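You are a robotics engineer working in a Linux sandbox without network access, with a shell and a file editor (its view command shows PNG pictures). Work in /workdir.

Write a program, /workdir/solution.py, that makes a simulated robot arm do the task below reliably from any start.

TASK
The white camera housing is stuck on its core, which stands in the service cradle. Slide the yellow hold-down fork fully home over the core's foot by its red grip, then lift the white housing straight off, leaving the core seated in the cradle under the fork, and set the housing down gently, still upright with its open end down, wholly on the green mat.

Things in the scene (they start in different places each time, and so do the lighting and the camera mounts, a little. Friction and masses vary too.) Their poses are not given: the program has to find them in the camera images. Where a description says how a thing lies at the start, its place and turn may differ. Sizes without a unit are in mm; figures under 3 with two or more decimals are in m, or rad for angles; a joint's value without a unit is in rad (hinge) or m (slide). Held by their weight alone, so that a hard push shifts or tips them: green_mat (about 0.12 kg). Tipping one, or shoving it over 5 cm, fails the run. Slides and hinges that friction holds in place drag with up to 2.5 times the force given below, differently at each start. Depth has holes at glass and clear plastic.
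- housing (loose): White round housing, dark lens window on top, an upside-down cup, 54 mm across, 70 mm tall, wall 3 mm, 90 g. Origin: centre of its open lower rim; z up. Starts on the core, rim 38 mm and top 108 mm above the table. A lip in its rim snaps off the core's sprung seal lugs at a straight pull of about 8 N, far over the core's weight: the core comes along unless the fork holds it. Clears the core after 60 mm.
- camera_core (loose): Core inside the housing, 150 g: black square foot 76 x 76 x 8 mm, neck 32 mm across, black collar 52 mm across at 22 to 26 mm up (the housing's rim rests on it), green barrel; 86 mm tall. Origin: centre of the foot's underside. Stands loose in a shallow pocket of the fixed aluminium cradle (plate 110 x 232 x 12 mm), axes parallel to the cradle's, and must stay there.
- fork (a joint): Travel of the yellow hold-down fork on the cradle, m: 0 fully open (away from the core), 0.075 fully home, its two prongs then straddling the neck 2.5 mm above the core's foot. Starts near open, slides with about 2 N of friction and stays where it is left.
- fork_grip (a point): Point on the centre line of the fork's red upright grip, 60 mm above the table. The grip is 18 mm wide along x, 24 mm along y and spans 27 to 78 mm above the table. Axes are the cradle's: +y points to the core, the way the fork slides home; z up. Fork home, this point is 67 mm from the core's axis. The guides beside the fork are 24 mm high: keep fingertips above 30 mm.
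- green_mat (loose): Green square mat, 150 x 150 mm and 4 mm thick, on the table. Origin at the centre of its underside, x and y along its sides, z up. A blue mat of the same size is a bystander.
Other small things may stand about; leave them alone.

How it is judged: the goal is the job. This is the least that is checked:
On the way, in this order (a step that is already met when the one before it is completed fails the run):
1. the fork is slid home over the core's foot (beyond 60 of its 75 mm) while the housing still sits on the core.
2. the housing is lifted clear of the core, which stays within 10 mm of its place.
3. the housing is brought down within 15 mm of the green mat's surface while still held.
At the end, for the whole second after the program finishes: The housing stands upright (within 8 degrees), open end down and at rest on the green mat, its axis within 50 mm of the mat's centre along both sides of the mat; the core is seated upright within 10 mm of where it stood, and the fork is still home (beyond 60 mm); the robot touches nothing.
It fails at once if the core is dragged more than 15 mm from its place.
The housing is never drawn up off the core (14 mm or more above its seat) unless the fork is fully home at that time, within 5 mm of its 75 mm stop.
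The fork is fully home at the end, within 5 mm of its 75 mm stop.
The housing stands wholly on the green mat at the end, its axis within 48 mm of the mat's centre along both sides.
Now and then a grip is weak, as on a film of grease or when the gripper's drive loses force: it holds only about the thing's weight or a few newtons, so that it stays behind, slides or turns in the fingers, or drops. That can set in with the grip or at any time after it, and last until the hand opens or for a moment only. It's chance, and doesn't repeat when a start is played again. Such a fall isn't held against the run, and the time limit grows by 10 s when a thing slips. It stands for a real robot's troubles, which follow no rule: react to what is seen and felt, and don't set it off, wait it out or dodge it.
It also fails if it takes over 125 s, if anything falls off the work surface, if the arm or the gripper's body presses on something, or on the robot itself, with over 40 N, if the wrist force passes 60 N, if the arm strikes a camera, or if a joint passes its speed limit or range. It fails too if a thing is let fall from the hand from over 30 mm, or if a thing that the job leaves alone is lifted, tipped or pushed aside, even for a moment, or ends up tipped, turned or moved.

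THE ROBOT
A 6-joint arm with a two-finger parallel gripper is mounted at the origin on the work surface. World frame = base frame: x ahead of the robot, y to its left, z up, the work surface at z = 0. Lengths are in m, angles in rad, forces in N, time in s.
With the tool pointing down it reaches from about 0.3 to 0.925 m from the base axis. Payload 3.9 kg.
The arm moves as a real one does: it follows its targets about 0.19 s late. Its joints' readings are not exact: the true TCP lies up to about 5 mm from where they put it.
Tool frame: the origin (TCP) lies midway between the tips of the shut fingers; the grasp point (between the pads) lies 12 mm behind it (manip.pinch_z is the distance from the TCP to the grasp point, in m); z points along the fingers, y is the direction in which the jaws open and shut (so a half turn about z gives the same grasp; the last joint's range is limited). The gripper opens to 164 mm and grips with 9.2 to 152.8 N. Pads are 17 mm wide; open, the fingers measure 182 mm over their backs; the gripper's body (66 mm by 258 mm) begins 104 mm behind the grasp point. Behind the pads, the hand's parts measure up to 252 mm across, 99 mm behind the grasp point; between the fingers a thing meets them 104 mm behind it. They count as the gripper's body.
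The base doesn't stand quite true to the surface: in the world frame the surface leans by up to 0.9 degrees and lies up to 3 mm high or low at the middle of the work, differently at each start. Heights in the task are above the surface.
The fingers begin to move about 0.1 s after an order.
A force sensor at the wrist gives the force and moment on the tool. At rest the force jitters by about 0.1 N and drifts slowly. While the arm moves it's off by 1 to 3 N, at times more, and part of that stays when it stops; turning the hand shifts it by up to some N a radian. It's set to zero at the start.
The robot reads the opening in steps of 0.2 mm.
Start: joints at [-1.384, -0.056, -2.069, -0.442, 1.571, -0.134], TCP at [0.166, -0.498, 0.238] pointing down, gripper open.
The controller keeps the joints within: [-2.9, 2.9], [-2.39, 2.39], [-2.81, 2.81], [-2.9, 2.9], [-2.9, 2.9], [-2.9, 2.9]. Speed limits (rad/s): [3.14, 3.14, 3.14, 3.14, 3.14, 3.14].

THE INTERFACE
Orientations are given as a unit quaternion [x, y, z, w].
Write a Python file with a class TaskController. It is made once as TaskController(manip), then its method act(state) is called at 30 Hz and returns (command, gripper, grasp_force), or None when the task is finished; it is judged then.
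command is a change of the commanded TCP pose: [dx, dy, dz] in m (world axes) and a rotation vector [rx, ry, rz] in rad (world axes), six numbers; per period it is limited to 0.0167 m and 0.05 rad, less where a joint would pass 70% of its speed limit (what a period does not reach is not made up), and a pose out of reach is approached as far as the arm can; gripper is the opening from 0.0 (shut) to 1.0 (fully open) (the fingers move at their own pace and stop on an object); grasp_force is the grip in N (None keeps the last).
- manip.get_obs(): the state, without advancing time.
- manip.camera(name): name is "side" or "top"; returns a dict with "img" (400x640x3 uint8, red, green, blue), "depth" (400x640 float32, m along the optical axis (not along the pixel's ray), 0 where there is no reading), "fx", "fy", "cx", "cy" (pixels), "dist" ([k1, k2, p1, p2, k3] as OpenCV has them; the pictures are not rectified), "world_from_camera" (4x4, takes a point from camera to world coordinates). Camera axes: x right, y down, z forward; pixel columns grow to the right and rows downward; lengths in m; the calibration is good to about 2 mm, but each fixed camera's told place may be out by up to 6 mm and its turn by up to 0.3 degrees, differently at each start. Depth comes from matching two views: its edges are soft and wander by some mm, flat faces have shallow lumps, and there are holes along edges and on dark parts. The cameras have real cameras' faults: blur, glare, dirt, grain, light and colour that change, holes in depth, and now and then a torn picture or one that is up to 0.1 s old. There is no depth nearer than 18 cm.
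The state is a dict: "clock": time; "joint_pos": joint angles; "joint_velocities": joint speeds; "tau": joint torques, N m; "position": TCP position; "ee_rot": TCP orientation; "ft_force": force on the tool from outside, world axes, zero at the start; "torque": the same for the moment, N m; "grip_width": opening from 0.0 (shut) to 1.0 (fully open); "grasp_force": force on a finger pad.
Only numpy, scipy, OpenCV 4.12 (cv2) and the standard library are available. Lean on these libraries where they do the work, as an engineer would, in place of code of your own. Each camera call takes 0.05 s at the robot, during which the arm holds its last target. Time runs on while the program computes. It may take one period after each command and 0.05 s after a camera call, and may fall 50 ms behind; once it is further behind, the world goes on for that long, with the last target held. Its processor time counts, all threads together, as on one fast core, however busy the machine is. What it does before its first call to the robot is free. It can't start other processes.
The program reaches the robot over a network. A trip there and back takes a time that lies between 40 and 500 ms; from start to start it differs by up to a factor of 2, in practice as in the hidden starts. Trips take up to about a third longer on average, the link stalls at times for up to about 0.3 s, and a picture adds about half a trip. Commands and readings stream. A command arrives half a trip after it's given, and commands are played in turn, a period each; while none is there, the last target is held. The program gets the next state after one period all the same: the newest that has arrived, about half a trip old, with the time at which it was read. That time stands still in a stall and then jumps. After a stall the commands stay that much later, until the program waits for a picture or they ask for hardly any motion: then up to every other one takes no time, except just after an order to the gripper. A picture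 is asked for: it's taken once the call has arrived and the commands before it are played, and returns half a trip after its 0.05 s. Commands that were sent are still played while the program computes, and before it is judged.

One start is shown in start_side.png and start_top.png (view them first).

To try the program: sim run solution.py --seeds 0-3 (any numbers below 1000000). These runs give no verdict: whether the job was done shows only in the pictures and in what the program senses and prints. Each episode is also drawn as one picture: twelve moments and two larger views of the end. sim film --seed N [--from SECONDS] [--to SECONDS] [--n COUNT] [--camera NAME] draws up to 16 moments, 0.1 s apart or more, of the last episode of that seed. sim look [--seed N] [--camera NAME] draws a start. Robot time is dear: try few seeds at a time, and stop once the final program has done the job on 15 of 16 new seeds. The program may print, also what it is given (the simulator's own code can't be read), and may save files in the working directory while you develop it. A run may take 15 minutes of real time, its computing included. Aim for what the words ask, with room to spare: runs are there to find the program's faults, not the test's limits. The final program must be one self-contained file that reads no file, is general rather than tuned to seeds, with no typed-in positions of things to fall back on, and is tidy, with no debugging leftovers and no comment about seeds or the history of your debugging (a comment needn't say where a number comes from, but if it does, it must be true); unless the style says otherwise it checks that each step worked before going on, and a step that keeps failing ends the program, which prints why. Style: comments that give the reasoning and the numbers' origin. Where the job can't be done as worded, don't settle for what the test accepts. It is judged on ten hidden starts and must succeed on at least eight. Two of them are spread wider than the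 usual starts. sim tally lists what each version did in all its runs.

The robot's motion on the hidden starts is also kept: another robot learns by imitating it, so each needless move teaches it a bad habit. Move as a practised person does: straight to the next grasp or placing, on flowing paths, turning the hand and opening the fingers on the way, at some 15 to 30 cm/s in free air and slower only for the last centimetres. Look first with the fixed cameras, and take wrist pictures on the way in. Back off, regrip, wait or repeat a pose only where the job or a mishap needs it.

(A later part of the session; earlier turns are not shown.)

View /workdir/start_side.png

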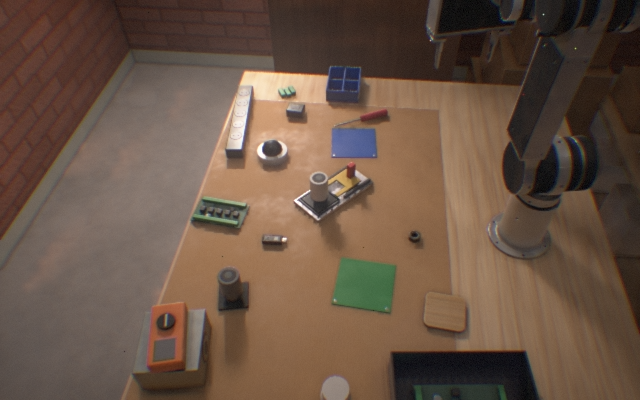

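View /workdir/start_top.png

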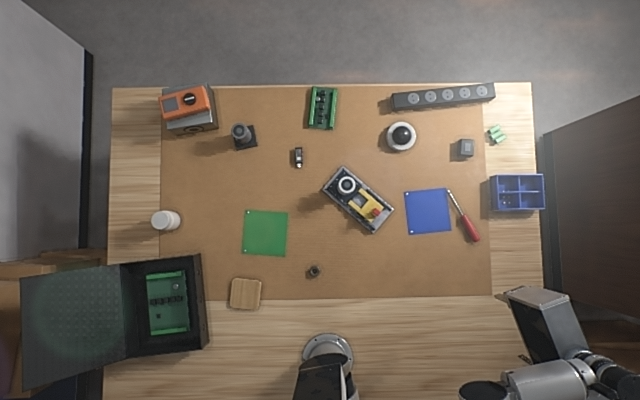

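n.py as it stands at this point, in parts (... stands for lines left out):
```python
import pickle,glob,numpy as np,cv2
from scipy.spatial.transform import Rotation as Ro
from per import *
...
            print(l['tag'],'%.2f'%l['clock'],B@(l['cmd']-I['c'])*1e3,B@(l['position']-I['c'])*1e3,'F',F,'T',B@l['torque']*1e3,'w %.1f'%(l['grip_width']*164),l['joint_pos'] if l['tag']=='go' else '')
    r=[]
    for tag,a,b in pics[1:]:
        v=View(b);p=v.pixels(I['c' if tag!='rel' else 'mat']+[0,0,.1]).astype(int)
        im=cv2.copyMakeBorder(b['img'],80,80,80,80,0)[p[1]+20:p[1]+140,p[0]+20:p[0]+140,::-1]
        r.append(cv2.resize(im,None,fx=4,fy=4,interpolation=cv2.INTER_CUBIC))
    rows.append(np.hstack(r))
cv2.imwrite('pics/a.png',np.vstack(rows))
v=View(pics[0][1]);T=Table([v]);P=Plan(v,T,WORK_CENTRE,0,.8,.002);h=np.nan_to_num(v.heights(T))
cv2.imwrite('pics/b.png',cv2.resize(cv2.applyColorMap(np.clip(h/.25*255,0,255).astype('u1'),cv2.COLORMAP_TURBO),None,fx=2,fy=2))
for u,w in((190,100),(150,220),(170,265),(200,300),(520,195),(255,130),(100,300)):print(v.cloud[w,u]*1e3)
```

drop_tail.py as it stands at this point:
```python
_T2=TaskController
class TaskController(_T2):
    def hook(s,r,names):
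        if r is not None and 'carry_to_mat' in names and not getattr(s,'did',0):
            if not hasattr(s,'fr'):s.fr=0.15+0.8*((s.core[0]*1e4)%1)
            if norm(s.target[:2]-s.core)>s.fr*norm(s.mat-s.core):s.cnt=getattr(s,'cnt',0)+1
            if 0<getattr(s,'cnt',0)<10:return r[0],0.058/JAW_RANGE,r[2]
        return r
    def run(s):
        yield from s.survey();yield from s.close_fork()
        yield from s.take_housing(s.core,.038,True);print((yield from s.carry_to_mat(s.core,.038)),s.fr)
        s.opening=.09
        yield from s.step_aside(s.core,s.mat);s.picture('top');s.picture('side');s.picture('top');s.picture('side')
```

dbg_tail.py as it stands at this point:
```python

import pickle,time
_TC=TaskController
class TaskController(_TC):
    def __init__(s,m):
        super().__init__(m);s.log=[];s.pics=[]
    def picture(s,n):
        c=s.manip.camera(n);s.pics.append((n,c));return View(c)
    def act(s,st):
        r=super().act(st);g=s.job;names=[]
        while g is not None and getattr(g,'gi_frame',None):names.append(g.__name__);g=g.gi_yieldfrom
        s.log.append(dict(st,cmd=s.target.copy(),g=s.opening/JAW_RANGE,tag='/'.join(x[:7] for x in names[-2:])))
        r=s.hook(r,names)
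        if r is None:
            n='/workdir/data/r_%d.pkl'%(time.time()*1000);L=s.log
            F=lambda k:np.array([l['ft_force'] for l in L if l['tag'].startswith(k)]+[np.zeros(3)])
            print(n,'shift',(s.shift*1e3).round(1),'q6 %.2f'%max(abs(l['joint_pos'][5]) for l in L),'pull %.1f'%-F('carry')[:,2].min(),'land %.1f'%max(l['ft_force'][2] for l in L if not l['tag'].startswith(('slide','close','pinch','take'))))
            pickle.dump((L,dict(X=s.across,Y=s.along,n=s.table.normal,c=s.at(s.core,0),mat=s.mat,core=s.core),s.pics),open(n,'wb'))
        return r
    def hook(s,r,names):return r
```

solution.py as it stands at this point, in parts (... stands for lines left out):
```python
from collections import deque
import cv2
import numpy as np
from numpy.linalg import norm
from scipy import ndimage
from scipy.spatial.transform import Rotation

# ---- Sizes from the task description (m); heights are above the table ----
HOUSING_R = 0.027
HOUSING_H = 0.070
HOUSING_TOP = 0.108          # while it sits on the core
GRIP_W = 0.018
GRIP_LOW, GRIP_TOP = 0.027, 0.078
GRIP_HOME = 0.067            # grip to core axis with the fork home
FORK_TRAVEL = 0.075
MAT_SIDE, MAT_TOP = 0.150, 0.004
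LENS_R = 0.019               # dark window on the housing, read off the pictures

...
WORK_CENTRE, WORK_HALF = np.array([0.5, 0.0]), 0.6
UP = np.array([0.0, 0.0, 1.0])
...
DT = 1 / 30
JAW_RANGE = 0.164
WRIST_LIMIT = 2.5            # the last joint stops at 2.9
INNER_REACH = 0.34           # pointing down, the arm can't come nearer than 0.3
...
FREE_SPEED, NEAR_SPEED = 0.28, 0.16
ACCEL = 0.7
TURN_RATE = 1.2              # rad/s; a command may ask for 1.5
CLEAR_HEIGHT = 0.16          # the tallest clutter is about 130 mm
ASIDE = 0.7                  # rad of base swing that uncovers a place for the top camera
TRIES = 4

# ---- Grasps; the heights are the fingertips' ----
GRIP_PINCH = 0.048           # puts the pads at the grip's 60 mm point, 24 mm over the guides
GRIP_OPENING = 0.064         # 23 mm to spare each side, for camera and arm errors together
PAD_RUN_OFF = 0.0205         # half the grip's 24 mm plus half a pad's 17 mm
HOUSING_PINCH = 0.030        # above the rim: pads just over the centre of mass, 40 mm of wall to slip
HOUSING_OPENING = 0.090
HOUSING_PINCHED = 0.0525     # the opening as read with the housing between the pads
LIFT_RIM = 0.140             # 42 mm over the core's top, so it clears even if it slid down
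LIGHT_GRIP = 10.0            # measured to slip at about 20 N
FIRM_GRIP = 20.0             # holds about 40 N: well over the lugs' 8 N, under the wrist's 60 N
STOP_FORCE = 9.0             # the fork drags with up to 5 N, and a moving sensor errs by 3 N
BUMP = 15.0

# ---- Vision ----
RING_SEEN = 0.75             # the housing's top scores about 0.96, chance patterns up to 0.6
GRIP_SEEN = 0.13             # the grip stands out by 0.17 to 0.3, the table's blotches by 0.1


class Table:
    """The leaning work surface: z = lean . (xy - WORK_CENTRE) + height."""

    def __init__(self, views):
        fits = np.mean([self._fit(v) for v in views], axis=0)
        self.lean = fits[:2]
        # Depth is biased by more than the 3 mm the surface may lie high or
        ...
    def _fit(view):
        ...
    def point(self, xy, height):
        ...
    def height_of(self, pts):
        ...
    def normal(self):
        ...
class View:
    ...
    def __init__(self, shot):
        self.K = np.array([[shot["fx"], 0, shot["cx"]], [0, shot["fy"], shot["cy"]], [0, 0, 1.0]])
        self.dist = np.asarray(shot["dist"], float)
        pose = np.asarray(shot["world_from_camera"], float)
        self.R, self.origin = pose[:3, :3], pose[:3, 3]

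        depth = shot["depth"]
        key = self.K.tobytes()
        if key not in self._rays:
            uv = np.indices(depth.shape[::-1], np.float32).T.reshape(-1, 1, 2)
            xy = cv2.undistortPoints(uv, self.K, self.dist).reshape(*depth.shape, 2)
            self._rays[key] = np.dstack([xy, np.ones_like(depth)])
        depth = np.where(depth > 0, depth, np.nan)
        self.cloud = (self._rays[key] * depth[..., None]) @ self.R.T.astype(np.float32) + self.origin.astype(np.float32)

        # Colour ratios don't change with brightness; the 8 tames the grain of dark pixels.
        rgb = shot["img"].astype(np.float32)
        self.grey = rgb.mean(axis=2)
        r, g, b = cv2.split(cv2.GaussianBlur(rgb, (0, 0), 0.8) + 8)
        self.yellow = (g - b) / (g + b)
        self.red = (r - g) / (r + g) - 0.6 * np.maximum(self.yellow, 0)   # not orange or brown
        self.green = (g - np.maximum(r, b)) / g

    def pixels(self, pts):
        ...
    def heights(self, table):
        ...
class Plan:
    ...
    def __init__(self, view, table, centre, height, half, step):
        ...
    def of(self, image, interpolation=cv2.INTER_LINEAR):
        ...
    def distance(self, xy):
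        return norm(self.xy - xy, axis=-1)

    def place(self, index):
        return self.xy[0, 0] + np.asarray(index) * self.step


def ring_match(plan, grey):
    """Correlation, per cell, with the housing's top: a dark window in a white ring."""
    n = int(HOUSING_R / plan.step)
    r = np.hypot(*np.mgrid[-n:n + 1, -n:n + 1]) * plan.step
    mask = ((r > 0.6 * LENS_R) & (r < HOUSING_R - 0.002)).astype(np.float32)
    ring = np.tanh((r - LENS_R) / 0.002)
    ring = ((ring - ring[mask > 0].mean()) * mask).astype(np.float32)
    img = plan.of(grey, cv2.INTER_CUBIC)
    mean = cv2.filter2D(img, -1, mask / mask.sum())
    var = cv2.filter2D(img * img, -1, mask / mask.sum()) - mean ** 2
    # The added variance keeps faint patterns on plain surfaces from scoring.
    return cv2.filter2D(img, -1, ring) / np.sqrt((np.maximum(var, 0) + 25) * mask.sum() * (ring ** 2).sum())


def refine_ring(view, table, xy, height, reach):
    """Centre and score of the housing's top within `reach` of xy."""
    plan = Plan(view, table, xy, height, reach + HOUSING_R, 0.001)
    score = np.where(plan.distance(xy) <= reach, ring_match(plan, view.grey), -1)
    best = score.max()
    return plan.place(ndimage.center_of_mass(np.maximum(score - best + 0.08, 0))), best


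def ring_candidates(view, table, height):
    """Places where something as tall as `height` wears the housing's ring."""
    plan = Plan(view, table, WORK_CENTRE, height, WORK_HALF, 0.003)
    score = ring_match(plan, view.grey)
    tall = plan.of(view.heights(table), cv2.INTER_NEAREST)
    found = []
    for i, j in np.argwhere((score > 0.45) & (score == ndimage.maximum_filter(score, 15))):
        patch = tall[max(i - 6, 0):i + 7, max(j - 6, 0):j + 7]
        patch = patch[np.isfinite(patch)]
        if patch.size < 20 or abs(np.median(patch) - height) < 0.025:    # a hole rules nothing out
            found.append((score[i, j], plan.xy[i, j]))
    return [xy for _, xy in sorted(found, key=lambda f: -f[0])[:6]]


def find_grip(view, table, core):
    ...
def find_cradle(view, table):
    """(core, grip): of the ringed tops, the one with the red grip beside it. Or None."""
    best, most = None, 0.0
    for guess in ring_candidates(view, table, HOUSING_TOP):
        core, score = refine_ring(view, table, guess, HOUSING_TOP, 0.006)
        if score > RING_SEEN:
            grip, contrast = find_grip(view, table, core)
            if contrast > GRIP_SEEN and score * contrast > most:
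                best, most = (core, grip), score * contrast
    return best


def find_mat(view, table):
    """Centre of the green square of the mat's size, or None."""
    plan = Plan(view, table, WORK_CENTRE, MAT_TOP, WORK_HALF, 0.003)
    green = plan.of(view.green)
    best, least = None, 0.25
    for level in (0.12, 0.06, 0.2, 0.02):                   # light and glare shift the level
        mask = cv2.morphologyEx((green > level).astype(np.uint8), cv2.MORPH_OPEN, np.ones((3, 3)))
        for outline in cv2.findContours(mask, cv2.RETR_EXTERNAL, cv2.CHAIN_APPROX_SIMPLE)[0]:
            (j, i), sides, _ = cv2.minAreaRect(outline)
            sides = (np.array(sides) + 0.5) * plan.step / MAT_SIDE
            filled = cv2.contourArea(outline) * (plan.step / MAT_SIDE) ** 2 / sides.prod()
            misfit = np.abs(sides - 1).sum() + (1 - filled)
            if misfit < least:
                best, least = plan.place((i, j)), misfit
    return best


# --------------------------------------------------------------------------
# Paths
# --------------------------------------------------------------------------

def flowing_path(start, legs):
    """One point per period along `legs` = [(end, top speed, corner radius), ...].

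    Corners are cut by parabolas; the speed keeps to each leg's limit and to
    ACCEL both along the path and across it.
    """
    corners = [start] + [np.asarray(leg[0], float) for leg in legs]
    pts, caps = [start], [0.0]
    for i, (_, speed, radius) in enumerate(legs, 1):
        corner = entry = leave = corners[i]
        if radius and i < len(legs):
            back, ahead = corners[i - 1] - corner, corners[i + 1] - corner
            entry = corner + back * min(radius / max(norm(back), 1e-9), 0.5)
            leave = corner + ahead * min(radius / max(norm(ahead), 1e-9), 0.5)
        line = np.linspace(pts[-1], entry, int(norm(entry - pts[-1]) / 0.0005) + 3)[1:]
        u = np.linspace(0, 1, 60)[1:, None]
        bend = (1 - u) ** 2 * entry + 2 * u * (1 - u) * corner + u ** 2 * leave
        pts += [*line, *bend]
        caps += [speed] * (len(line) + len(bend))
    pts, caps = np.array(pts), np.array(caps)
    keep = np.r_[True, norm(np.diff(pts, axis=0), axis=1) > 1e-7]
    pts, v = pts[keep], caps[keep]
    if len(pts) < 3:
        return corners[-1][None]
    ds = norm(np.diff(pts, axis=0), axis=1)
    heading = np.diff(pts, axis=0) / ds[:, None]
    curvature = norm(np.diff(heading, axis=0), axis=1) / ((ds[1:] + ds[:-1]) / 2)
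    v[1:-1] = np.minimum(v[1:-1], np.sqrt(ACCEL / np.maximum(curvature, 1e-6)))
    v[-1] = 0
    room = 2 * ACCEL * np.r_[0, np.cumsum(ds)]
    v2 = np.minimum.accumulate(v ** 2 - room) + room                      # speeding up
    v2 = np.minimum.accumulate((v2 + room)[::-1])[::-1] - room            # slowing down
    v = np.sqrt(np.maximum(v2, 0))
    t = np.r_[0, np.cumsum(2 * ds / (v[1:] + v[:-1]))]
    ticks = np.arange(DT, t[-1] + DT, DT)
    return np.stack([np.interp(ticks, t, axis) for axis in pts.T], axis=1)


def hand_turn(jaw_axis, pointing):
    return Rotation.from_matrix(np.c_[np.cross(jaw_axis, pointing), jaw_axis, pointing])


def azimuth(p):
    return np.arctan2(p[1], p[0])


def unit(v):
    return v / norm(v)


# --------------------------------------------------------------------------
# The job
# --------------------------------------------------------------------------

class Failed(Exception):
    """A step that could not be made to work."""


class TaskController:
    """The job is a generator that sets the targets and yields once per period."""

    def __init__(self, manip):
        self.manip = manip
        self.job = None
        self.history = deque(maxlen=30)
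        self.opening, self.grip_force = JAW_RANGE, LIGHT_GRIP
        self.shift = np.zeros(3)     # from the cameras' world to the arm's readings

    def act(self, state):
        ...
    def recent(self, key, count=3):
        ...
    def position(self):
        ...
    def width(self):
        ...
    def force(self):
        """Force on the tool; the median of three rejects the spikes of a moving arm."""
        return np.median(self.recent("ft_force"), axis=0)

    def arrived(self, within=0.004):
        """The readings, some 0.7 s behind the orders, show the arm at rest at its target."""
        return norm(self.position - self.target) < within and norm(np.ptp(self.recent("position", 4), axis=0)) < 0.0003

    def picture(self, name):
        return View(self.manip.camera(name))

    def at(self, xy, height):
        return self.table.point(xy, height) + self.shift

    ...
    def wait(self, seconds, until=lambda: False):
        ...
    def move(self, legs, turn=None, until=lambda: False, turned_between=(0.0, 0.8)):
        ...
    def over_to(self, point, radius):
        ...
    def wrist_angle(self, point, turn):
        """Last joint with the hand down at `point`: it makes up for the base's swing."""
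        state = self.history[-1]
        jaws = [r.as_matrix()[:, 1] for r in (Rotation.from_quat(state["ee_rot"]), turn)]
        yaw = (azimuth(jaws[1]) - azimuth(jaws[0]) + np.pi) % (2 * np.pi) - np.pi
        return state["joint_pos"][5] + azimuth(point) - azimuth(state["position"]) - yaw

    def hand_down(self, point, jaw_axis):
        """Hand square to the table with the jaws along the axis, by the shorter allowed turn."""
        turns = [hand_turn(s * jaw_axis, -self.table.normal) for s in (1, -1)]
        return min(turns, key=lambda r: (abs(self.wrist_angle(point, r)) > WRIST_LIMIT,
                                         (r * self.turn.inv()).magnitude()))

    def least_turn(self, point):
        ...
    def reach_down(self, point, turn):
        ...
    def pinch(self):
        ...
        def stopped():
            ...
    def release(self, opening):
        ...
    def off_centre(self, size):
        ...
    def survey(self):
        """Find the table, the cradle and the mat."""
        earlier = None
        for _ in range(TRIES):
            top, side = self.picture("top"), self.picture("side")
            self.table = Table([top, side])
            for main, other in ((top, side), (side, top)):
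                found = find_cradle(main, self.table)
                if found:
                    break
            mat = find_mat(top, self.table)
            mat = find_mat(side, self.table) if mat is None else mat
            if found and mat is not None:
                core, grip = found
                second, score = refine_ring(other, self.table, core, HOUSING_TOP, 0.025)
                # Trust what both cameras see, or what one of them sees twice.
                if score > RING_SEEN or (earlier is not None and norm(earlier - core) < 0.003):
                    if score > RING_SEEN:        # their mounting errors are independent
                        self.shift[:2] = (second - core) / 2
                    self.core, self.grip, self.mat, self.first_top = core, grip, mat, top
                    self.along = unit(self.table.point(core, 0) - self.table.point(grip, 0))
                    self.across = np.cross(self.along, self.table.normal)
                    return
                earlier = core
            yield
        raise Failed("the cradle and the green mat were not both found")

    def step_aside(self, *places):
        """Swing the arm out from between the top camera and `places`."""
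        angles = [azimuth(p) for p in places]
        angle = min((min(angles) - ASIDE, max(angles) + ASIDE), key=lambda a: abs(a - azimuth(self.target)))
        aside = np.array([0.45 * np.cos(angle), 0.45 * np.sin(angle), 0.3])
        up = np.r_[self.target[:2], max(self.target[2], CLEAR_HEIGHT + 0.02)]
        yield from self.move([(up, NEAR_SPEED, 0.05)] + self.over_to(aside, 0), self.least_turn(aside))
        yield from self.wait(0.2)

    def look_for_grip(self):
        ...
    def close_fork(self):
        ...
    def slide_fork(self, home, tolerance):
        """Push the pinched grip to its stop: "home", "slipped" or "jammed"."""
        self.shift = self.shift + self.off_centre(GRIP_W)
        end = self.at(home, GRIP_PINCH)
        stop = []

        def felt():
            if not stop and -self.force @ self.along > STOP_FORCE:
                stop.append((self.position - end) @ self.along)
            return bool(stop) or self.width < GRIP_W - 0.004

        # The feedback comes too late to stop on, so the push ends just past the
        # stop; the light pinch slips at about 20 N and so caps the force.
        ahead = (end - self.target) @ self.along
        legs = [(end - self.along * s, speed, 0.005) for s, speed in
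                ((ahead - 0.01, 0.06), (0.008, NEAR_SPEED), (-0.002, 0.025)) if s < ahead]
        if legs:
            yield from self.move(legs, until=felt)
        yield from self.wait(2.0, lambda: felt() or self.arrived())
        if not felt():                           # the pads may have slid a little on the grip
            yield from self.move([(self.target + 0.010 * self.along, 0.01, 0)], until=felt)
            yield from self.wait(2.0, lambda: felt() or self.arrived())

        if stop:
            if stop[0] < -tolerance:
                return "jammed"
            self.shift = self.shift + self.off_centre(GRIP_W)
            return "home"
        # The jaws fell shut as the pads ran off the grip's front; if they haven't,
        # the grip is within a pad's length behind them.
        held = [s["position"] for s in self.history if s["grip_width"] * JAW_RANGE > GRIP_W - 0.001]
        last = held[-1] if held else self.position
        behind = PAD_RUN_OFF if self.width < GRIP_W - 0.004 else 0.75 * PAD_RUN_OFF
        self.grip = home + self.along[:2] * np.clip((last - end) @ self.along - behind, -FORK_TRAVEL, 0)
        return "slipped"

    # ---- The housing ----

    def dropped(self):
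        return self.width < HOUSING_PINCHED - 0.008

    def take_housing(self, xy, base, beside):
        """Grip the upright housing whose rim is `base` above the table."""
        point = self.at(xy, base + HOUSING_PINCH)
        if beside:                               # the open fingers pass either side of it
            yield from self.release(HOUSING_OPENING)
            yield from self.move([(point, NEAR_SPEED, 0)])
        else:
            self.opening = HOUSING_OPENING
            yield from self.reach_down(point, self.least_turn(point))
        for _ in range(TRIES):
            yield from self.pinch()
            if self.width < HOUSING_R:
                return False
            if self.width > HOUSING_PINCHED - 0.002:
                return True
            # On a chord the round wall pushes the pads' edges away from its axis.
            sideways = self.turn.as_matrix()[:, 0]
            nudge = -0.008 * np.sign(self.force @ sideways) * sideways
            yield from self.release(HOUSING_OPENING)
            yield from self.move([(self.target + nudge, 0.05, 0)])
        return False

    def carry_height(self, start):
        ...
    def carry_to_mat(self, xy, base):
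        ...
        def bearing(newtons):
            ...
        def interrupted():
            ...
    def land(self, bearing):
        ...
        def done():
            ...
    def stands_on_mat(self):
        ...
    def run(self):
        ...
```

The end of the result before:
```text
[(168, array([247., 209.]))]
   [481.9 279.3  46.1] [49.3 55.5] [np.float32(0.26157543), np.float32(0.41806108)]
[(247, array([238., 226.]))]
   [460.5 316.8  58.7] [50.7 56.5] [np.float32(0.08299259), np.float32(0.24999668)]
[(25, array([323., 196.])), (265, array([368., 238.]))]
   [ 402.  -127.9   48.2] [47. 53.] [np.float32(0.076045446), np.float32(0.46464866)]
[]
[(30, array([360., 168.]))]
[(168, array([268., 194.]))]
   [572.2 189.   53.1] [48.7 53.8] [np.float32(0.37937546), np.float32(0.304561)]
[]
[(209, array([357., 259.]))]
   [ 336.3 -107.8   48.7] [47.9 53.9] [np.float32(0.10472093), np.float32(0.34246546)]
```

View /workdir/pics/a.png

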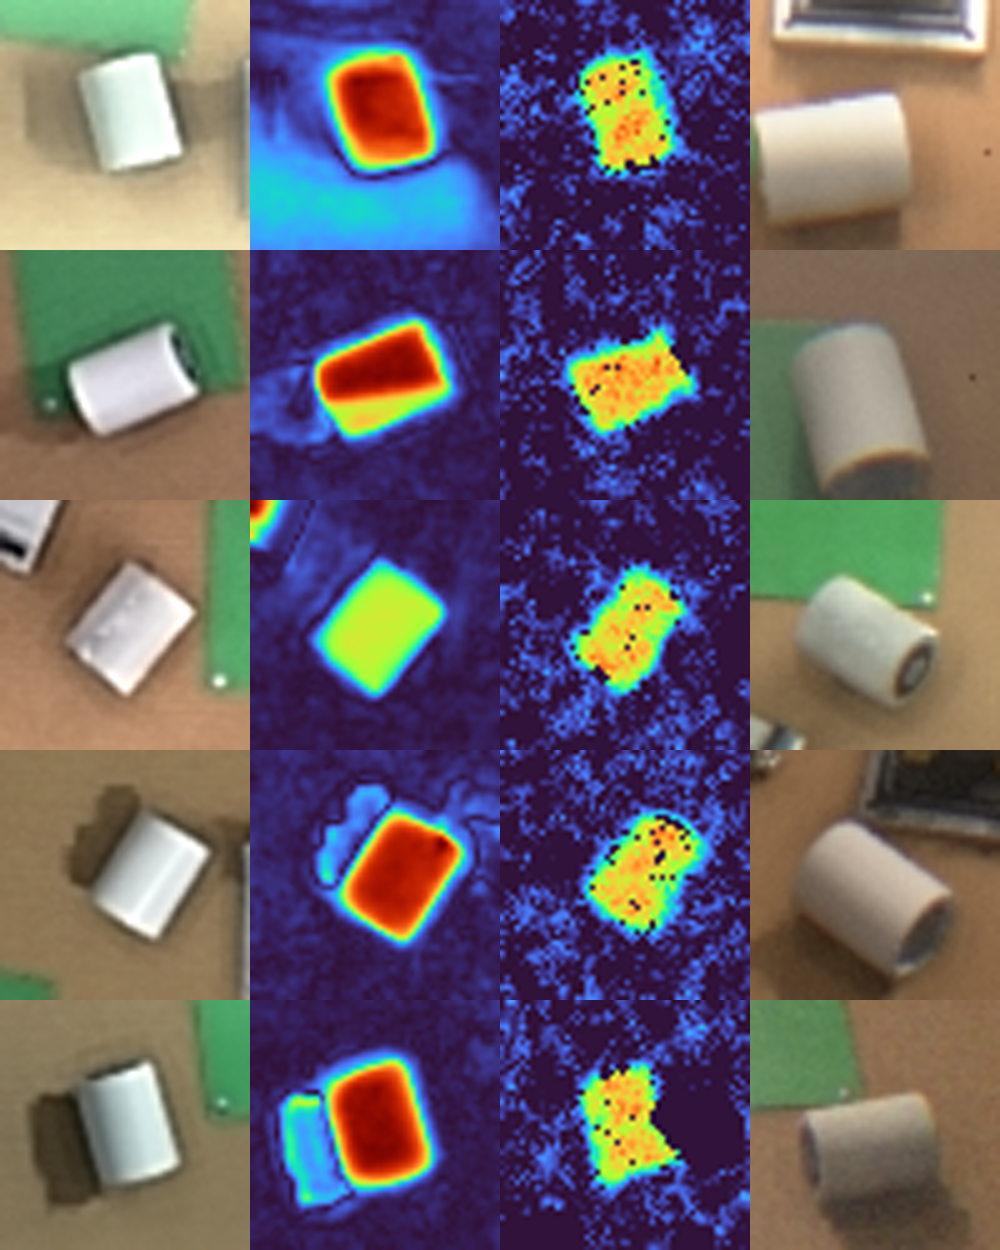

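```bash
cd /workdir; python3 - <<'E'
s=open('solution.py').read()
s=s.replace('''        r, g, b = cv2.split(cv2.GaussianBlur(rgb, (0, 0), 0.8) + 8)
''','''        self.colour = cv2.GaussianBlur(rgb, (0, 0), 0.8) + 8
        r, g, b = cv2.split(self.colour)
''')
s=s.replace('''    return best


# --------------------------------------------------------------------------
# Paths''','''    return best


def new_thing(before, after, table, core, grip):
    """Rough place of the biggest thing on the table that wasn't there before, or None."""
    pts = []
    for old, new in zip(before, after):
        height = new.heights(table)
        arm = ndimage.maximum_filter(height > 0.13, 15)      # widened: depth edges are soft
        pts.append(new.cloud[(height - old.heights(table) > 0.025) & (height > 0.02) & ~arm])
    xy = np.vstack(pts)[:, :2]
    xy = xy[(norm(xy, axis=1) > 0.2) & (norm(xy - core, axis=1) > 0.035) & (norm(xy - grip, axis=1) > 0.025)]
    edges = [np.arange(c - WORK_HALF, c + WORK_HALF, 0.005) for c in WORK_CENTRE]
    count = ndimage.uniform_filter(np.histogram2d(*xy.T, edges)[0], 13) * 13 ** 2
    if count.max() < 100:                                    # the housing gives several hundred
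        return None
    i, j = np.unravel_index(count.argmax(), count.shape)
    return np.median(xy[norm(xy - [edges[0][i], edges[1][j]], axis=1) < 0.05], axis=0)


def fit_fallen(old, new, table, guess):
    """(centre, axis) of the housing near `guess`; the axis is None if it stands on an end.

    Outlines of the cylinder are matched to where the picture's hue has changed,
    which leaves out most of the shadow.
    """
    hue = np.log(new.colour / old.colour)
    hue -= hue.mean(axis=2, keepdims=True)
    hue = norm(hue - np.median(hue[::8, ::8], axis=(0, 1)), axis=2).astype(np.float32)
    rise = np.nan_to_num(new.heights(table) - old.heights(table))
    ring = np.linspace(0, 2 * np.pi, 24, endpoint=False)[:, None]
    best = (-1.0, None, None)
    for angle in [None, *np.radians(np.arange(0, 180, 5))]:
        axis = UP if angle is None else np.array([np.cos(angle), np.sin(angle), 0])
        if angle is None or angle == 0:                      # the centre's height changes
            height = HOUSING_H / 2 if angle is None else HOUSING_R
            plan = Plan(new, table, guess, height, 0.09, 0.002)
            change = plan.of(hue)
            change = change / np.percentile(change[plan.distance(guess) < 0.035], 60)
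            change = np.clip(np.maximum(change, plan.of(rise) / 0.05), 0, 1).astype(np.float32)
            centre = table.point(guess, height)
        u = unit(np.cross(axis, [1.0, 1.0, 1.0]))
        rim = HOUSING_R * (np.cos(ring) * u + np.sin(ring) * np.cross(axis, u))
        rays = centre - new.origin + np.vstack([rim + axis * HOUSING_H / 2, rim - axis * HOUSING_H / 2])
        flat = new.origin + rays * (centre[2] - new.origin[2]) / rays[:, 2:] - centre
        cells = (flat[:, 1::-1] / plan.step + 28) * 16       # as (column, row) with 4 fraction bits
        shape = cv2.fillConvexPoly(np.zeros((57, 57), np.uint8), cv2.convexHull(cells.astype(np.int32)), 1, shift=4)
        _, score, _, (j, i) = cv2.minMaxLoc(cv2.matchTemplate(change, shape.astype(np.float32), cv2.TM_CCOEFF_NORMED))
        if score > best[0]:
            best = (score, plan.place((i + 28, j + 28)), None if angle is None else axis)
    return best[1:]


def shows_lens(view, centre, facing):
    """Whether the housing's upright end face at `centre` is the closed one."""
    step = 0.001
    a, b = np.mgrid[-42:43, -42:43][..., None] * step        # the face and 15 mm around it
    face = cv2.remap(view.grey, view.pixels(centre + a * UP + b * np.cross(UP, facing)), None, cv2.INTER_CUBIC)
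    return ring_match(face, step)[27:-27, 27:-27].max() > RING_SEEN


# --------------------------------------------------------------------------
# Paths''')
s=s.replace("def ring_match(plan, grey):","def ring_match(img, step):").replace("n = int(HOUSING_R / plan.step)","n = int(HOUSING_R / step)").replace("-n:n + 1]) * plan.step","-n:n + 1]) * step").replace("    img = plan.of(grey, cv2.INTER_CUBIC)\n","")
s=s.replace("ring_match(plan, view.grey)","ring_match(plan.of(view.grey, cv2.INTER_CUBIC), plan.step)")
open('solution.py','w').write(s)
E
cat > d3.py <<'E'
import pickle,glob,time
from solution import *
np.set_printoptions(precision=2,suppress=True)
R=[]
for f in sorted(glob.glob('data/r_*')):
    L,I,p=pickle.load(open(f,'rb'));a,s0,b,sd=[View(p[i][1]) for i in(0,1,-4,-3)];T=Table([a,s0]);c=I['core']
    t=time.process_time()
    g=new_thing((a,s0),(b,sd),T,c,c-I['Y'][:2]*.067);print(g,'seat',[refine_ring(x,T,c,.108,.02)[1].round(2) for x in(b,sd)],'grip',norm(find_grip(b,T,c)[0]-c).round(4),find_grip(b,T,c)[1])
    if g is None:continue
    xy,ax=fit_fallen(a,b,T,g);print('   ',(xy-g)*1e3,ax,[refine_ring(x,T,xy,.072,.02)[1].round(2) for x in(b,sd)],time.process_time()-t)
    P=Plan(b,T,xy,.03,.06,.0005);im=np.clip(P.of(b.colour),0,255).astype('u1')[...,::-1].copy();cv2.circle(im,(120,120),3,(0,0,255))
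    if ax is not None:
        cv2.line(im,(120,120),tuple((120+70*ax[1::-1]).astype(int).tolist()),(0,0,255))
        e=ax*np.sign(ax@(sd.origin-T.point(xy,0)));ce=T.point(xy,.027)+e*.035
        A,B=np.mgrid[-42:43,-42:43][...,None]*.001;face=cv2.remap(sd.grey,sd.pixels(ce+A*UP+B*np.cross(UP,e)),None,cv2.INTER_CUBIC);print('    face',ring_match(face,.001)[27:-27,27:-27].max())
    else: face=Plan(sd,T,xy,.072,.042,.001).of(sd.grey)
    R.append(np.vstack([im,cv2.resize(cv2.cvtColor(np.clip(face,0,255).astype('u1'),8),(241,241))]))
cv2.imwrite('pics/a.png',np.hstack(R))
E
python3 d3.py
```

View /workdir/pics/a.png

```text
[0.5  0.29] seat [np.float32(0.36), np.float32(0.35)] grip 0.0673 0.18311295
    [-6. -6.] [0.97 0.26 0.  ] [np.float32(0.18), np.float32(0.37)] 0.13239342599999993
    face 0.105206996
[0.47 0.32] seat [np.float32(0.37), np.float32(0.32)] grip 0.0704 0.27118552
    [-4.  2.] [-0.42  0.91  0.  ] [np.float32(0.08), np.float32(0.08)] 0.13022983300000002
    face 0.42309114
[ 0.4  -0.13] seat [np.float32(0.39), np.float32(0.34)] grip 0.0685 0.26936716
    [ 0. -2.] [-0.77  0.64  0.  ] [np.float32(0.04), np.float32(0.35)] 0.13298899600000014
    face 0.838548
None seat [np.float32(0.98), np.float32(0.97)] grip 0.0678 0.2926159
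[0.56 0.34] seat [np.float32(0.38), np.float32(0.29)] grip 0.0699 0.32106605
    [-2.  6.] None [np.float32(0.94), np.float32(0.92)] 0.13429233099999993
[0.58 0.19] seat [np.float32(0.36), np.float32(0.35)] grip 0.0687 0.28946692
    [ 2. -6.] [-0.82  0.57  0.  ] [np.float32(0.12), np.float32(0.27)] 0.12968553799999993
    face 0.7453548
[0.5  0.29] seat [np.float32(0.39), np.float32(0.43)] grip 0.0687 0.28312048
    [-4.  4.] None [np.float32(0.87), np.float32(0.91)] 0.13333476300000013
[ 0.34 -0.1 ] seat [np.float32(0.33), np.float32(0.35)] grip 0.0696 0.30815914
    [-2. -6.] [0.97 0.26 0.  ] [np.float32(0.02), np.float32(0.34)] 0.1356046949999996
    face 0.6583803
```

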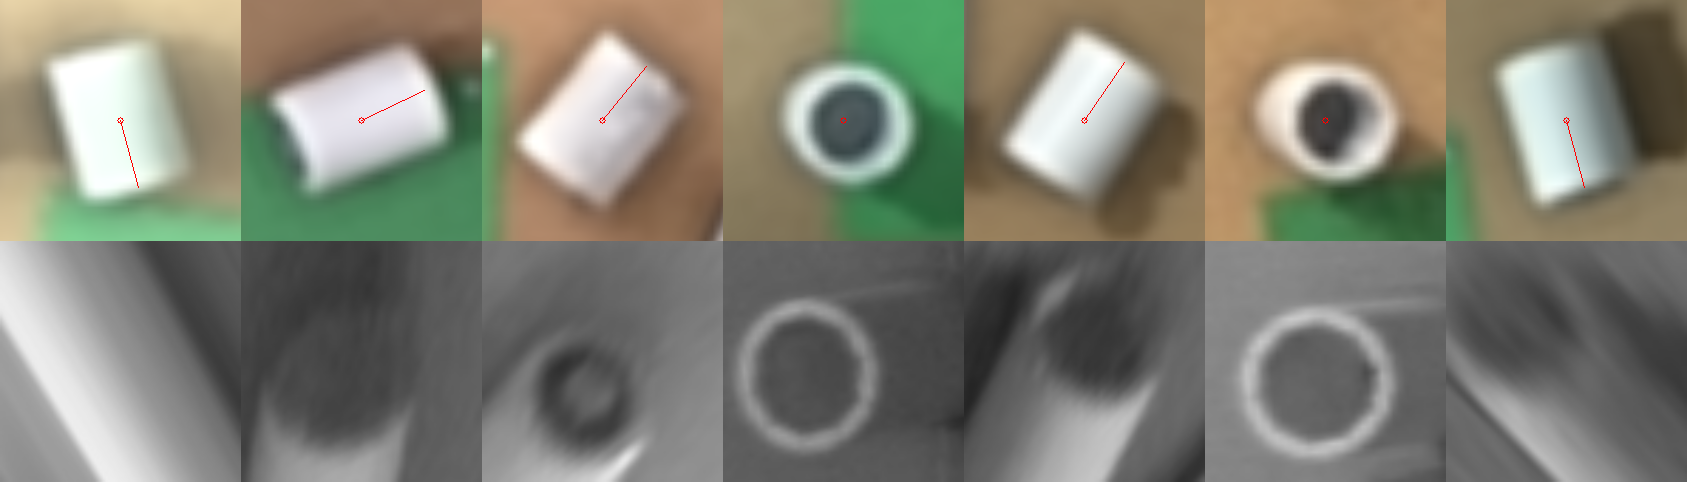

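```bash
cd /workdir; cat > d4.py <<'E'
import pickle,glob,time
from solution import *
np.set_printoptions(precision=2,suppress=True,linewidth=200)
def pupil(view,c,u,v):
    a=np.linspace(0,2*np.pi,16,endpoint=False)[:,None];r=np.array([.003,.014,.023])[:,None,None]
    g=cv2.remap(view.grey,view.pixels(c+r*(np.cos(a)*u+np.sin(a)*v)),None,cv2.INTER_CUBIC)
    m=np.median(g,axis=1);return round(float((m[0]-m[1])/max(m[2]-m[1],1)),2),round(float(np.percentile(g[0].mean()-g[1],20)/max(m[2]-m[1],1)),2)
X,Y=np.eye(3)[:2]
for f in sorted(glob.glob('data/r_*'))+sorted(glob.glob('data/old/r_*')):
    L,I,p=pickle.load(open(f,'rb'));a,s0=[View(p[i][1]) for i in(0,1)];T=Table([a,s0]);c=I['core']
    print('closed',[pupil(x,T.point(refine_ring(x,T,c,.108,.02)[0],.108),X,Y) for x in(a,s0)],end=' ')
    if 'old' in f:
        if len(p)>2:x=View(p[2][1]);print('mat',pupil(x,T.point(refine_ring(x,T,I['mat'],.074,.03)[0],.074),X,Y),end='')
        print();continue
    b,sd=[View(p[i][1]) for i in(-4,-3)]
    g=new_thing((a,s0),(b,sd),T,c,c-I['Y'][:2]*.067)
    if g is None:print();continue
    xy,ax=fit_fallen(a,b,T,g)
    if ax is None:print('OPEN',[pupil(x,T.point(refine_ring(x,T,xy,.072,.02)[0],.072),X,Y) for x in(b,sd)])
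    else:
        e=ax*np.sign(ax@(sd.origin-T.point(xy,0)));ce=T.point(xy,.027)+e*.035;w=np.cross(UP,e)
        A,B=np.mgrid[-42:43,-42:43][...,None]*.001;face=cv2.remap(sd.grey,sd.pixels(ce+A*UP+B*w),None,cv2.INTER_CUBIC);m=ring_match(face,.001)[27:-27,27:-27];i,j=np.unravel_index(m.argmax(),m.shape)
        print('face',m.max(),pupil(sd,ce+(i-15)*.001*UP+(j-15)*.001*w,UP,w))
E
python3 d4.py
```

```text
closed [(0.69, 0.64), (0.46, 0.4)] face 0.105206996 (1.4, -27.8)
closed [(0.44, 0.42), (0.2, 0.17)] face 0.42309114 (-0.81, -1.09)
closed [(0.49, 0.47), (0.42, 0.4)] face 0.838548 (0.52, 0.36)
closed [(0.34, 0.3), (0.24, 0.23)] 
closed [(0.38, 0.34), (0.25, 0.22)] OPEN [(0.08, 0.07), (-0.01, -0.04)]
closed [(0.39, 0.38), (0.25, 0.22)] face 0.7453548 (-0.15, -0.23)
closed [(0.4, 0.38), (0.33, 0.32)] OPEN [(0.02, -0.37), (0.01, -0.03)]
closed [(0.38, 0.36), (0.23, 0.11)] face 0.6583803 (0.16, -0.05)
closed [(0.47, 0.45), (0.25, 0.24)] mat (0.58, 0.47)
closed [(0.42, 0.41), (0.34, 0.33)] mat (0.36, 0.32)
closed [(0.51, 0.49), (0.33, 0.29)] mat (0.53, 0.39)
closed [(0.42, 0.4), (0.29, 0.2)] mat (0.33, 0.29)
closed [(0.44, 0.42), (0.34, 0.32)] mat (0.66, 0.56)
closed [(0.33, 0.29), (0.22, 0.21)]
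```

```bash
cd /workdir; python3 - <<'E'
s=open('solution.py').read()
def rep(a,b):
    global s
    assert s.count(a)==1,(s.count(a),a);s=s.replace(a,b)
s='''"""Pull the camera housing off its core and stand it on the green mat.

1. Both fixed cameras locate the housing, the fork's red grip and the mat.
2. The hand pinches the grip and slides the fork until the stop is felt. The
   pinch also shows how far the cameras and the arm disagree across the cradle.
3. Without turning, the open hand moves on to straddle the housing, pulls it
   straight up and sets it on the mat; a last picture confirms it stands there.

If a grip slips the step is done again. A housing that fell is looked for and,
if it tipped, is righted on the mat in quarter turns.
"""
'''+s
a=s.index("def shows_lens");b=s.index("# --------------------------------------------------------------------------\n# Paths")
s=s[:a]+'''def shows_lens(view, centre, facing, reach):
    """Whether the housing's closed end, with normal `facing`, is within `reach` of `centre`.

    The open end makes a white ring too, but has no pale pupil in its middle.
    """
    step = 0.001
    u = unit(np.cross(facing, [1.0, 1.0, 1.0]))
    edge = round(HOUSING_R / step)
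    n = edge + round(reach / step)
    a, b = np.mgrid[-n:n + 1, -n:n + 1][..., None] * step
    face = cv2.remap(view.grey, view.pixels(centre + a * u + b * np.cross(facing, u)), None, cv2.INTER_CUBIC)
    _, score, _, (j, i) = cv2.minMaxLoc(ring_match(face, step)[edge:-edge, edge:-edge])
    r = np.hypot(a - a[i + edge, 0], b - b[0, j + edge])[..., 0]
    pupil, window, ring = (np.median(face[np.abs(r - at) < 0.001]) for at in (0.003, 0.014, 0.023))
    return score > RING_SEEN and pupil - window > PUPIL_SEEN * (ring - window)


'''+s[b:]
rep("GRIP_SEEN = 0.13 ","PUPIL_SEEN = 0.13            # share of the ring's contrast: the lens gives 0.2 up, the open end under 0.1\nGRIP_SEEN = 0.13 ")
rep("FIRM_GRIP = 20.0             # holds about 40 N: well over the lugs' 8 N, under the wrist's 60 N","FIRM_GRIP = 16.0             # holds about 32 N: well over the lugs' 8 N, under the wrist's 60 N")
rep("HOUSING_OPENING = 0.090\n","LYING_PINCH = 0.018          # pads level with the axis of a housing on its side\nHOUSING_OPENING = 0.090\nTURNING_OPENING = 0.074      # frees the housing but doesn't let it roll away\n")
rep("HOUSING_TOP = 0.108          # while it sits on the core\n","SEAT, HOUSING_TOP = 0.038, 0.108     # its rim and top while it sits on the core\n")
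rep("BUMP = 15.0\n","BUMP = 15.0                  # far over the sensor's error in free motion\n")
rep("    def hand_down(self, point, jaw_axis):","    def hand_down(self, point, jaw_axis, limit=WRIST_LIMIT):")
rep("(abs(self.wrist_angle(point, r)) > WRIST_LIMIT,","(abs(self.wrist_angle(point, r)) > limit,")
rep("self.core, self.grip, self.mat, self.first_top = core, grip, mat, top","self.core, self.grip, self.mat = core, grip, mat\n                    self.first_views = (top, side)\n                    self.note_clutter(top, core)")
rep('''    def step_aside(self''','''    def note_clutter(self, top, housing):
        """Keep the points that stand clear of the depth noise, less the housing and the arm."""
        height = top.heights(self.table)
        arm = ndimage.maximum_filter(height > 0.25, 15)
        pts = top.cloud[(height > 0.022) & (height < CLEAR_HEIGHT) & ~arm]
        self.clutter = pts[norm(pts[:, :2] - housing, axis=1) > 0.05]

    def fouling(self, point, turn, opening):
        """How many clutter points lie in the fingers or the hand's body, both 1 cm oversize."""
        local = (self.clutter + self.shift - point) @ turn.as_matrix()
        x, y, z = np.abs(local[:, 0]), np.abs(local[:, 1]), local[:, 2]
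        fingers = (x < 0.018) & (y < opening / 2 + 0.019) & (z < 0)
        body = (x < 0.043) & (y < 0.139) & (z < -0.1)
        return int(np.sum(fingers | body))

    def step_aside(self''')
rep('''        legs = [(end - self.along * s, speed, 0.005) for s, speed in
                ((ahead - 0.01, 0.06), (0.008, NEAR_SPEED), (-0.002, 0.025)) if s < ahead]
        if legs:
            yield from self.move(legs, until=felt)
''','''        stations = [(ahead - 0.01, 0.06), (0.008, NEAR_SPEED)] if ahead > 0.025 else []
        stations.append((min(-0.002, ahead - 0.005), 0.025))
        yield from self.move([(end - self.along * s, speed, 0.005) for s, speed in stations], until=felt)
''')
rep('''        held = [s["position"] for s in self.history if s["grip_width"] * JAW_RANGE > GRIP_W - 0.001]
        last = held[-1] if held else self.position
''','''        last = self.last_held(GRIP_W)
''')
rep('''    def picture(self, name):''','''    def last_held(self, size):
        """Where the hand was when the jaws were last as wide as `size`."""
        held = [s["position"] for s in self.history if s["grip_width"] * JAW_RANGE > size - 0.002]
        return held[-1] if held else self.position

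    def picture(self, name):''')
s=s[:s.index("    def take_housing(")]+'''    def grip_housing(self):
        """Shut the jaws on the housing, across its full diameter. False if it isn't there."""
        opening = self.opening
        for _ in range(TRIES):
            yield from self.pinch()
            if self.width > HOUSING_PINCHED - 0.002:
                self.grip_force = FIRM_GRIP
                return True
            if self.width < HOUSING_R:
                break
            # On a chord the round wall pushes the pads' edges away from its axis.
            sideways = self.turn.as_matrix()[:, 0]
            nudge = -0.008 * np.sign(self.force @ sideways) * sideways
            yield from self.release(opening)
            yield from self.move([(self.target + nudge, 0.05, 0)])
        return False

    def set_down(self, legs, down, turn, turned_between):
        """Follow `legs`, then lower the hand to `down` until the mat bears. False if the housing is lost."""
        normal = self.table.normal
        carrying = self.force @ normal

        def bearing(newtons):
            # The sensor's zero wanders, so the force is compared with that just before.
            nonlocal carrying
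            aloft = [s["ft_force"] @ normal for s in self.history if norm(s["position"] - down) > 0.012]
            if len(aloft) > 10:
                carrying = np.median(aloft[-20:])
            return norm(self.position - down) < 0.06 and self.force @ normal - carrying > newtons

        def interrupted():
            return self.dropped() or bearing(6.0)

        def landed():
            return interrupted() or (bearing(1.5) and self.arrived())

        # The feedback is late, so the descent ends by reckoning, half a millimetre low.
        lower = [(down + 0.006 * normal, 0.07, 0), (down - 0.0005 * normal, 0.015, 0)]
        yield from self.move(legs + lower, turn, interrupted, turned_between)
        yield from self.wait(2.0, lambda: landed() or self.arrived())
        for _ in range(TRIES + 1):               # lower than reckoned: feel on down in small steps
            if landed():
                break
            yield from self.move([(self.target - 0.003 * normal, 0.01, 0)], until=interrupted)
            yield from self.wait(2.0, lambda: landed() or self.arrived(0.001))
        # A weak grip can't press at all; by now it has been lowered past any error in height.
        return not self.dropped()

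    def carry_height(self, start):
        """Height of the housing's underside that clears the clutter between `start` and the mat."""
        xy, way = self.clutter[:, :2], self.mat - start
        share = np.clip((xy - start) @ way / max(way @ way, 1e-6), 0, 1)
        under = norm(xy - start - share[:, None] * way, axis=1) < HOUSING_R + 0.035
        return max(np.max(self.table.height_of(self.clutter[under]), initial=0) + 0.04, 0.08)

    def carry_to_mat(self, xy, base, pinch, turn=None):
        """Lift the housing, held `pinch` above its underside, straight up and set it on the mat."""
        normal, cruise = self.table.normal, self.carry_height(xy)
        by_core = norm(xy - self.core) < 0.15
        start = self.target + self.off_centre(2 * HOUSING_R)
        over, down = self.at(self.mat, cruise + pinch), self.at(self.mat, MAT_TOP + pinch)
        legs = [(start + 0.012 * normal, 0.03, 0),           # slowly over the seal lugs
                (start + ((LIFT_RIM if by_core else cruise) - base) * normal, NEAR_SPEED, 0.03),
                *self.over_to(over, 0.06),
                (down + 0.04 * normal, NEAR_SPEED, 0)]       # then slower: it may have slid down
        return (yield from self.set_down(legs, down, turn or self.least_turn(down), (0.3, 0.7)))

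    def pull_housing(self, beside):
        """Take the housing off the core and stand it on the mat. False if it got away."""
        point = self.at(self.core, SEAT + HOUSING_PINCH)
        for _ in range(TRIES):
            if beside:                           # coming from the grip, the fingers pass either side of it
                yield from self.release(HOUSING_OPENING)
                yield from self.move([(point, NEAR_SPEED, 0)])
            else:
                self.opening = HOUSING_OPENING
                yield from self.reach_down(point, self.hand_down(point, self.across))
            if not (yield from self.grip_housing()):
                return False
            if (yield from self.carry_to_mat(self.core, SEAT, HOUSING_PINCH)):
                return True
            # The pads run off its top after 40 mm; it clears the core only after 60 more.
            if norm(self.last_held(HOUSING_PINCHED) - point) > 0.08:
                return False
            print("The housing slipped and stayed on the core; gripping it again.")
            beside = False
        raise Failed("the housing would not come off the core")

    def let_go(self):
        """Open and rise clear of the housing, far enough for the side camera to see its top."""
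        yield from self.release(HOUSING_OPENING)
        upright = hand_turn(unit(np.cross(self.table.normal, np.cross(self.turn.as_matrix()[:, 1], UP))), -self.table.normal)
        yield from self.move([(self.target + 0.085 * UP, NEAR_SPEED, 0)], upright, turned_between=(0.2, 1.0))

    def stands_on_mat(self, *views):
        """Its lens is up within 30 mm of the mat's centre; 48 mm would still be wholly on it."""
        top = self.table.point(self.mat, MAT_TOP + HOUSING_H)
        return any(shows_lens(view, top, self.table.normal, 0.03) for view in views)

    # ---- After a fall ----

    def fetch_fallen(self, views):
        """Pick the housing up from where it fell and stand it on the mat. False if it got away."""
        top, normal = views[0], self.table.normal
        guess = new_thing(self.first_views, views, self.table, self.core, self.grip)
        if guess is None:
            raise Failed("the housing fell and can't be found")
        xy, axis = fit_fallen(self.first_views[0], top, self.table, guess)
        if not INNER_REACH - 0.04 < norm(xy) < 0.9:
            raise Failed("the housing fell out of reach")
        self.note_clutter(top, xy)
        # Depth is too coarse to tell the mat from the table, but shows the cradle.
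        under = self.first_views[0].cloud[norm(self.first_views[0].cloud[..., :2] - xy, axis=-1) < 0.02]
        base = np.median(self.table.height_of(under)) if norm(xy - self.core) < 0.18 and len(under) else 0.0
        base = base if base > 0.009 else 0.0
        lying = axis is not None
        upright = not lying and any(shows_lens(v, self.table.point(xy, base + HOUSING_H), normal, 0.02) for v in views)
        print("The housing %s; fetching it." % ("lies on its side" if lying else "stands" if upright else "is upside down"))

        pinch = LYING_PINCH if lying else HOUSING_PINCH
        point = self.at(xy, base + pinch)
        jaws = [axis] if lying else [np.array([np.sin(a), np.cos(a), 0]) for a in np.radians([0, 30, -30, 60, -60, 90])]
        turn = min((self.hand_down(point, unit(np.cross(normal, j))) for j in jaws),
                   key=lambda r: self.fouling(point, r, HOUSING_OPENING))
        self.opening = HOUSING_OPENING if self.fouling(point, turn, HOUSING_OPENING) == 0 else TURNING_OPENING
        if self.fouling(point, turn, self.opening - 0.012) > FOULED:
            raise Failed("the housing fell where the fingers can't get at it")
        yield from self.reach_down(point, turn)
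        if not (yield from self.grip_housing()):
            return False
        if upright:
            return (yield from self.carry_to_mat(xy, base, pinch))
        square = self.room_to_tilt()
        return (yield from self.carry_to_mat(xy, base, pinch, square)) and (yield from self.right_housing(square, lying))

    def room_to_tilt(self):
        """Hand turn over the mat from which it can lean 45 degrees either way about its jaws' axis.

        The jaws are kept near the line to the base, so that the wrist swings
        round the base and needs no more reach.
        """
        point = self.at(self.mat, MAT_TOP + LYING_PINCH)

        def fouled(turn):
            return sum(self.fouling(point, turn * Rotation.from_rotvec([0, s * LEAN, 0]), HOUSING_OPENING) for s in (1, -1))

        # Jaws nearest the x axis first: that shows the side camera one of the housing's ends.
        angles = sorted(azimuth(point) + np.radians([-30, -15, 0, 15, 30]), key=abs)
        jaws = [unit(np.cross([-np.sin(a), np.cos(a), 0], self.table.normal)) for a in angles]
        turn = min((self.hand_down(point, j, limit=np.pi / 2) for j in jaws), key=fouled)
        if fouled(turn) > FOULED:
            raise Failed("there is no room around the mat to right the housing")
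        return turn

    def right_housing(self, square, lying):
        """Roll the housing upright on the mat: grip it leaning one way, lean over to the other."""
        normal, (level, jaws, _) = self.table.normal, square.as_matrix().T
        spin = jaws
        yield from self.release(TURNING_OPENING)
        if lying:
            side = self.picture("side")
            centre = self.table.point(self.mat, MAT_TOP + HOUSING_R)
            near = level * np.sign(level @ (side.origin - centre))
            closed = near if shows_lens(side, centre + near * HOUSING_H / 2, near, 0.015) else -near
            spin = np.cross(closed, normal)
        first, last = (Rotation.from_rotvec(s * LEAN * spin) * square for s in (-1, 1))

        def tip(turn, height):                   # puts the pads at the housing's centre
            return self.at(self.mat, MAT_TOP + height) + turn.as_matrix()[:, 2] * self.manip.pinch_z

        heights = [HOUSING_R, HOUSING_H / 2] if lying else [HOUSING_H / 2, HOUSING_R, HOUSING_H / 2]
        for before, after in zip(heights, heights[1:]):
            if self.opening == 0:
                yield from self.release(TURNING_OPENING)
            yield from self.move([(tip(first, before), 0.05, 0)], first, turned_between=(0.0, 1.0))
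            if not (yield from self.grip_housing()):
                return False
            # Its corners sweep 44 mm from its centre as it turns.
            yield from self.move([(tip(first, 0.065), 0.1, 0)])
            yield from self.move([(tip(last, 0.065), 0.1, 0)], last, turned_between=(0.0, 1.0))
            if not (yield from self.set_down([], tip(last, after), None, (0.0, 1.0))):
                return False
        return True

    # ---- The whole job ----

    def run(self):
        yield from self.survey()
        yield from self.close_fork()
        placed = yield from self.pull_housing(beside=True)
        for tries_left in range(TRIES - 1, -1, -1):
            if placed:
                yield from self.let_go()
                if self.stands_on_mat(self.picture("side")):
                    return
            self.opening = HOUSING_OPENING
            yield from self.step_aside(self.core, self.grip, self.mat)
            views = self.picture("top"), self.picture("side")
            if placed and self.stands_on_mat(*views):
                return
            if not tries_left:
                break
            grip, contrast = find_grip(views[0], self.table, self.core)
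            if contrast > GRIP_SEEN and norm(grip - self.core) > GRIP_HOME + 0.005:
                print("The fork was knocked back; sliding it home again.")
                self.grip = grip
                yield from self.close_fork()
                yield from self.release(HOUSING_OPENING)
                yield from self.move([(self.target + 0.11 * UP, NEAR_SPEED, 0)])
            if any(refine_ring(v, self.table, self.core, HOUSING_TOP, 0.02)[1] > RING_SEEN for v in views):
                placed = yield from self.pull_housing(beside=False)
            else:
                placed = yield from self.fetch_fallen(views)
        raise Failed("the housing could not be stood on the mat")
'''
rep("TRIES = 4\n","LEAN = np.pi / 4             # half of a quarter turn\nTRIES = 4\n")
rep("PUPIL_SEEN =","FOULED = 12                  # clutter points, about 1 cm^2; fewer are stray depth\nPUPIL_SEEN =")
rep("turn or self.least_turn(down)","self.least_turn(down) if turn is None else turn")
rep("        return (yield from self.set_down(legs, down, self.least_turn(down) if turn is None else turn, (0.3, 0.7)))","        turn = self.least_turn(down) if turn is None else turn\n        return (yield from self.set_down(legs, down, turn, (0.3, 0.7)))")
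rep("        upright = hand_turn(unit(np.cross(self.table.normal, np.cross(self.turn.as_matrix()[:, 1], UP))), -self.table.normal)\n","        upright = hand_turn(self.turn.as_matrix()[:, 1], -self.table.normal)\n")
rep('''    return Rotation.from_matrix(np.c_[np.cross(jaw_axis, pointing), jaw_axis, pointing])''','''    x = unit(np.cross(jaw_axis, pointing))
    return Rotation.from_matrix(np.c_[x, np.cross(pointing, x), pointing])''')
rep("jaws = [unit(np.cross([-np.sin(a), np.cos(a), 0], self.table.normal)) for a in angles]\n        turn = min((self.hand_down(point, j, limit=np.pi / 2) for j in jaws), key=fouled)","turn = min((self.hand_down(point, heading(a), limit=np.pi / 2) for a in angles), key=fouled)")
rep('''        jaws = [axis] if lying else [np.array([np.sin(a), np.cos(a), 0]) for a in np.radians([0, 30, -30, 60, -60, 90])]
        turn = min((self.hand_down(point, unit(np.cross(normal, j))) for j in jaws),
                   key=lambda r: self.fouling(point, r, HOUSING_OPENING))''','''        jaws = [np.cross(axis, UP)] if lying else [heading(a) for a in np.radians([0, 30, -30, 60, -60, 90])]
        turn = min((self.hand_down(point, j) for j in jaws), key=lambda r: self.fouling(point, r, HOUSING_OPENING))''')
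rep("axis = UP if angle is None else np.array([np.cos(angle), np.sin(angle), 0])","axis = UP if angle is None else heading(angle)")
rep("aside = np.array([0.45 * np.cos(angle), 0.45 * np.sin(angle), 0.3])","aside = 0.45 * heading(angle) + 0.3 * UP")
s=s.replace("    heading = np.diff(pts","    tangent = np.diff(pts").replace("np.diff(heading, axis=0)","np.diff(tangent, axis=0)")
rep('''def azimuth(p):
    return np.arctan2(p[1], p[0])


def unit(v):
    return v / norm(v)


''','')
rep('''class Table:''','''def unit(v):
    return v / norm(v)


def azimuth(p):
    return np.arctan2(p[1], p[0])


def heading(angle):
    return np.array([np.cos(angle), np.sin(angle), 0.0])


# --------------------------------------------------------------------------
# Vision
# --------------------------------------------------------------------------

class Table:''')
open('solution.py','w').write(s)
d=open('drop_tail.py').read();open('drop_tail.py','w').write(d[:d.index("    def run(s)")].replace("            if 0<getattr","            if getattr(s,'cnt',0)>=10:s.did=1\n            if 0<getattr").replace("        if r is not None and 'carry","        if 'step_aside' in names:s.did=1\n        if r is not None and 'carry"))
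E
sed -i "s/l\['tag'\].startswith(k)/l['tag'].startswith('set_dow')/" dbg_tail.py
mkdir -p data/drop1; mv data/r_* data/drop1; cat solution.py dbg_tail.py drop_tail.py > drop.py; sim run drop.py --seeds 11-14
```

```text
seed 11: ran (29.56 s, 0.15 s of it while the program computed)
  peaks (forces smoothed over 0.04 s; joint_speed as a share of its limit): {'wrist_N': 27.16, 'joint_speed': 0.27}
  printed:
    The housing stands; fetching it.
    /workdir/data/r_1799216291356.pkl shift [9.5 0.6 0. ] q6 2.45 pull 6.0 land 22.0
seed 12: ran (27.55 s, 0.16 s of it while the program computed)
  peaks (forces smoothed over 0.04 s; joint_speed as a share of its limit): {'wrist_N': 24.72, 'joint_speed': 0.36}
  printed:
    The housing stands; fetching it.
    /workdir/data/r_1799216285336.pkl shift [ 4.3 -4.   0. ] q6 1.98 pull 5.5 land 14.0
seed 13: ran (73.43 s, 0.23 s of it while the program computed)
  peaks (forces smoothed over 0.04 s; joint_speed as a share of its limit): {'wrist_N': 29.07, 'joint_speed': 0.42}
  printed:
    The housing lies on its side; fetching it.
    The housing is upside down; fetching it.
    /workdir/data/r_1799216361167.pkl shift [-3.  -2.7 -0. ] q6 2.45 pull 6.4 land 27.9
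seed 14: ran (23.03 s, 0.15 s of it while the program computed)
  peaks (forces smoothed over 0.04 s; joint_speed as a share of its limit): {'wrist_N': 29.15, 'joint_speed': 0.26}
  printed:
    The housing is upside down; fetching it.
    Stopped: there is no room around the mat to right the housing
    /workdir/data/r_1799216280004.pkl shift [ 1.7 -2.6 -0. ] q6 2.45 pull 7.5 land 3.0
seed 11 drawn, picture: /workdir/pics/film_29_11.png
seed 12 drawn, picture: /workdir/pics/film_29_12.png
seed 13 drawn, picture: /workdir/pics/film_29_13.png
seed 14 drawn, picture: /workdir/pics/film_29_14.png
4 run
```

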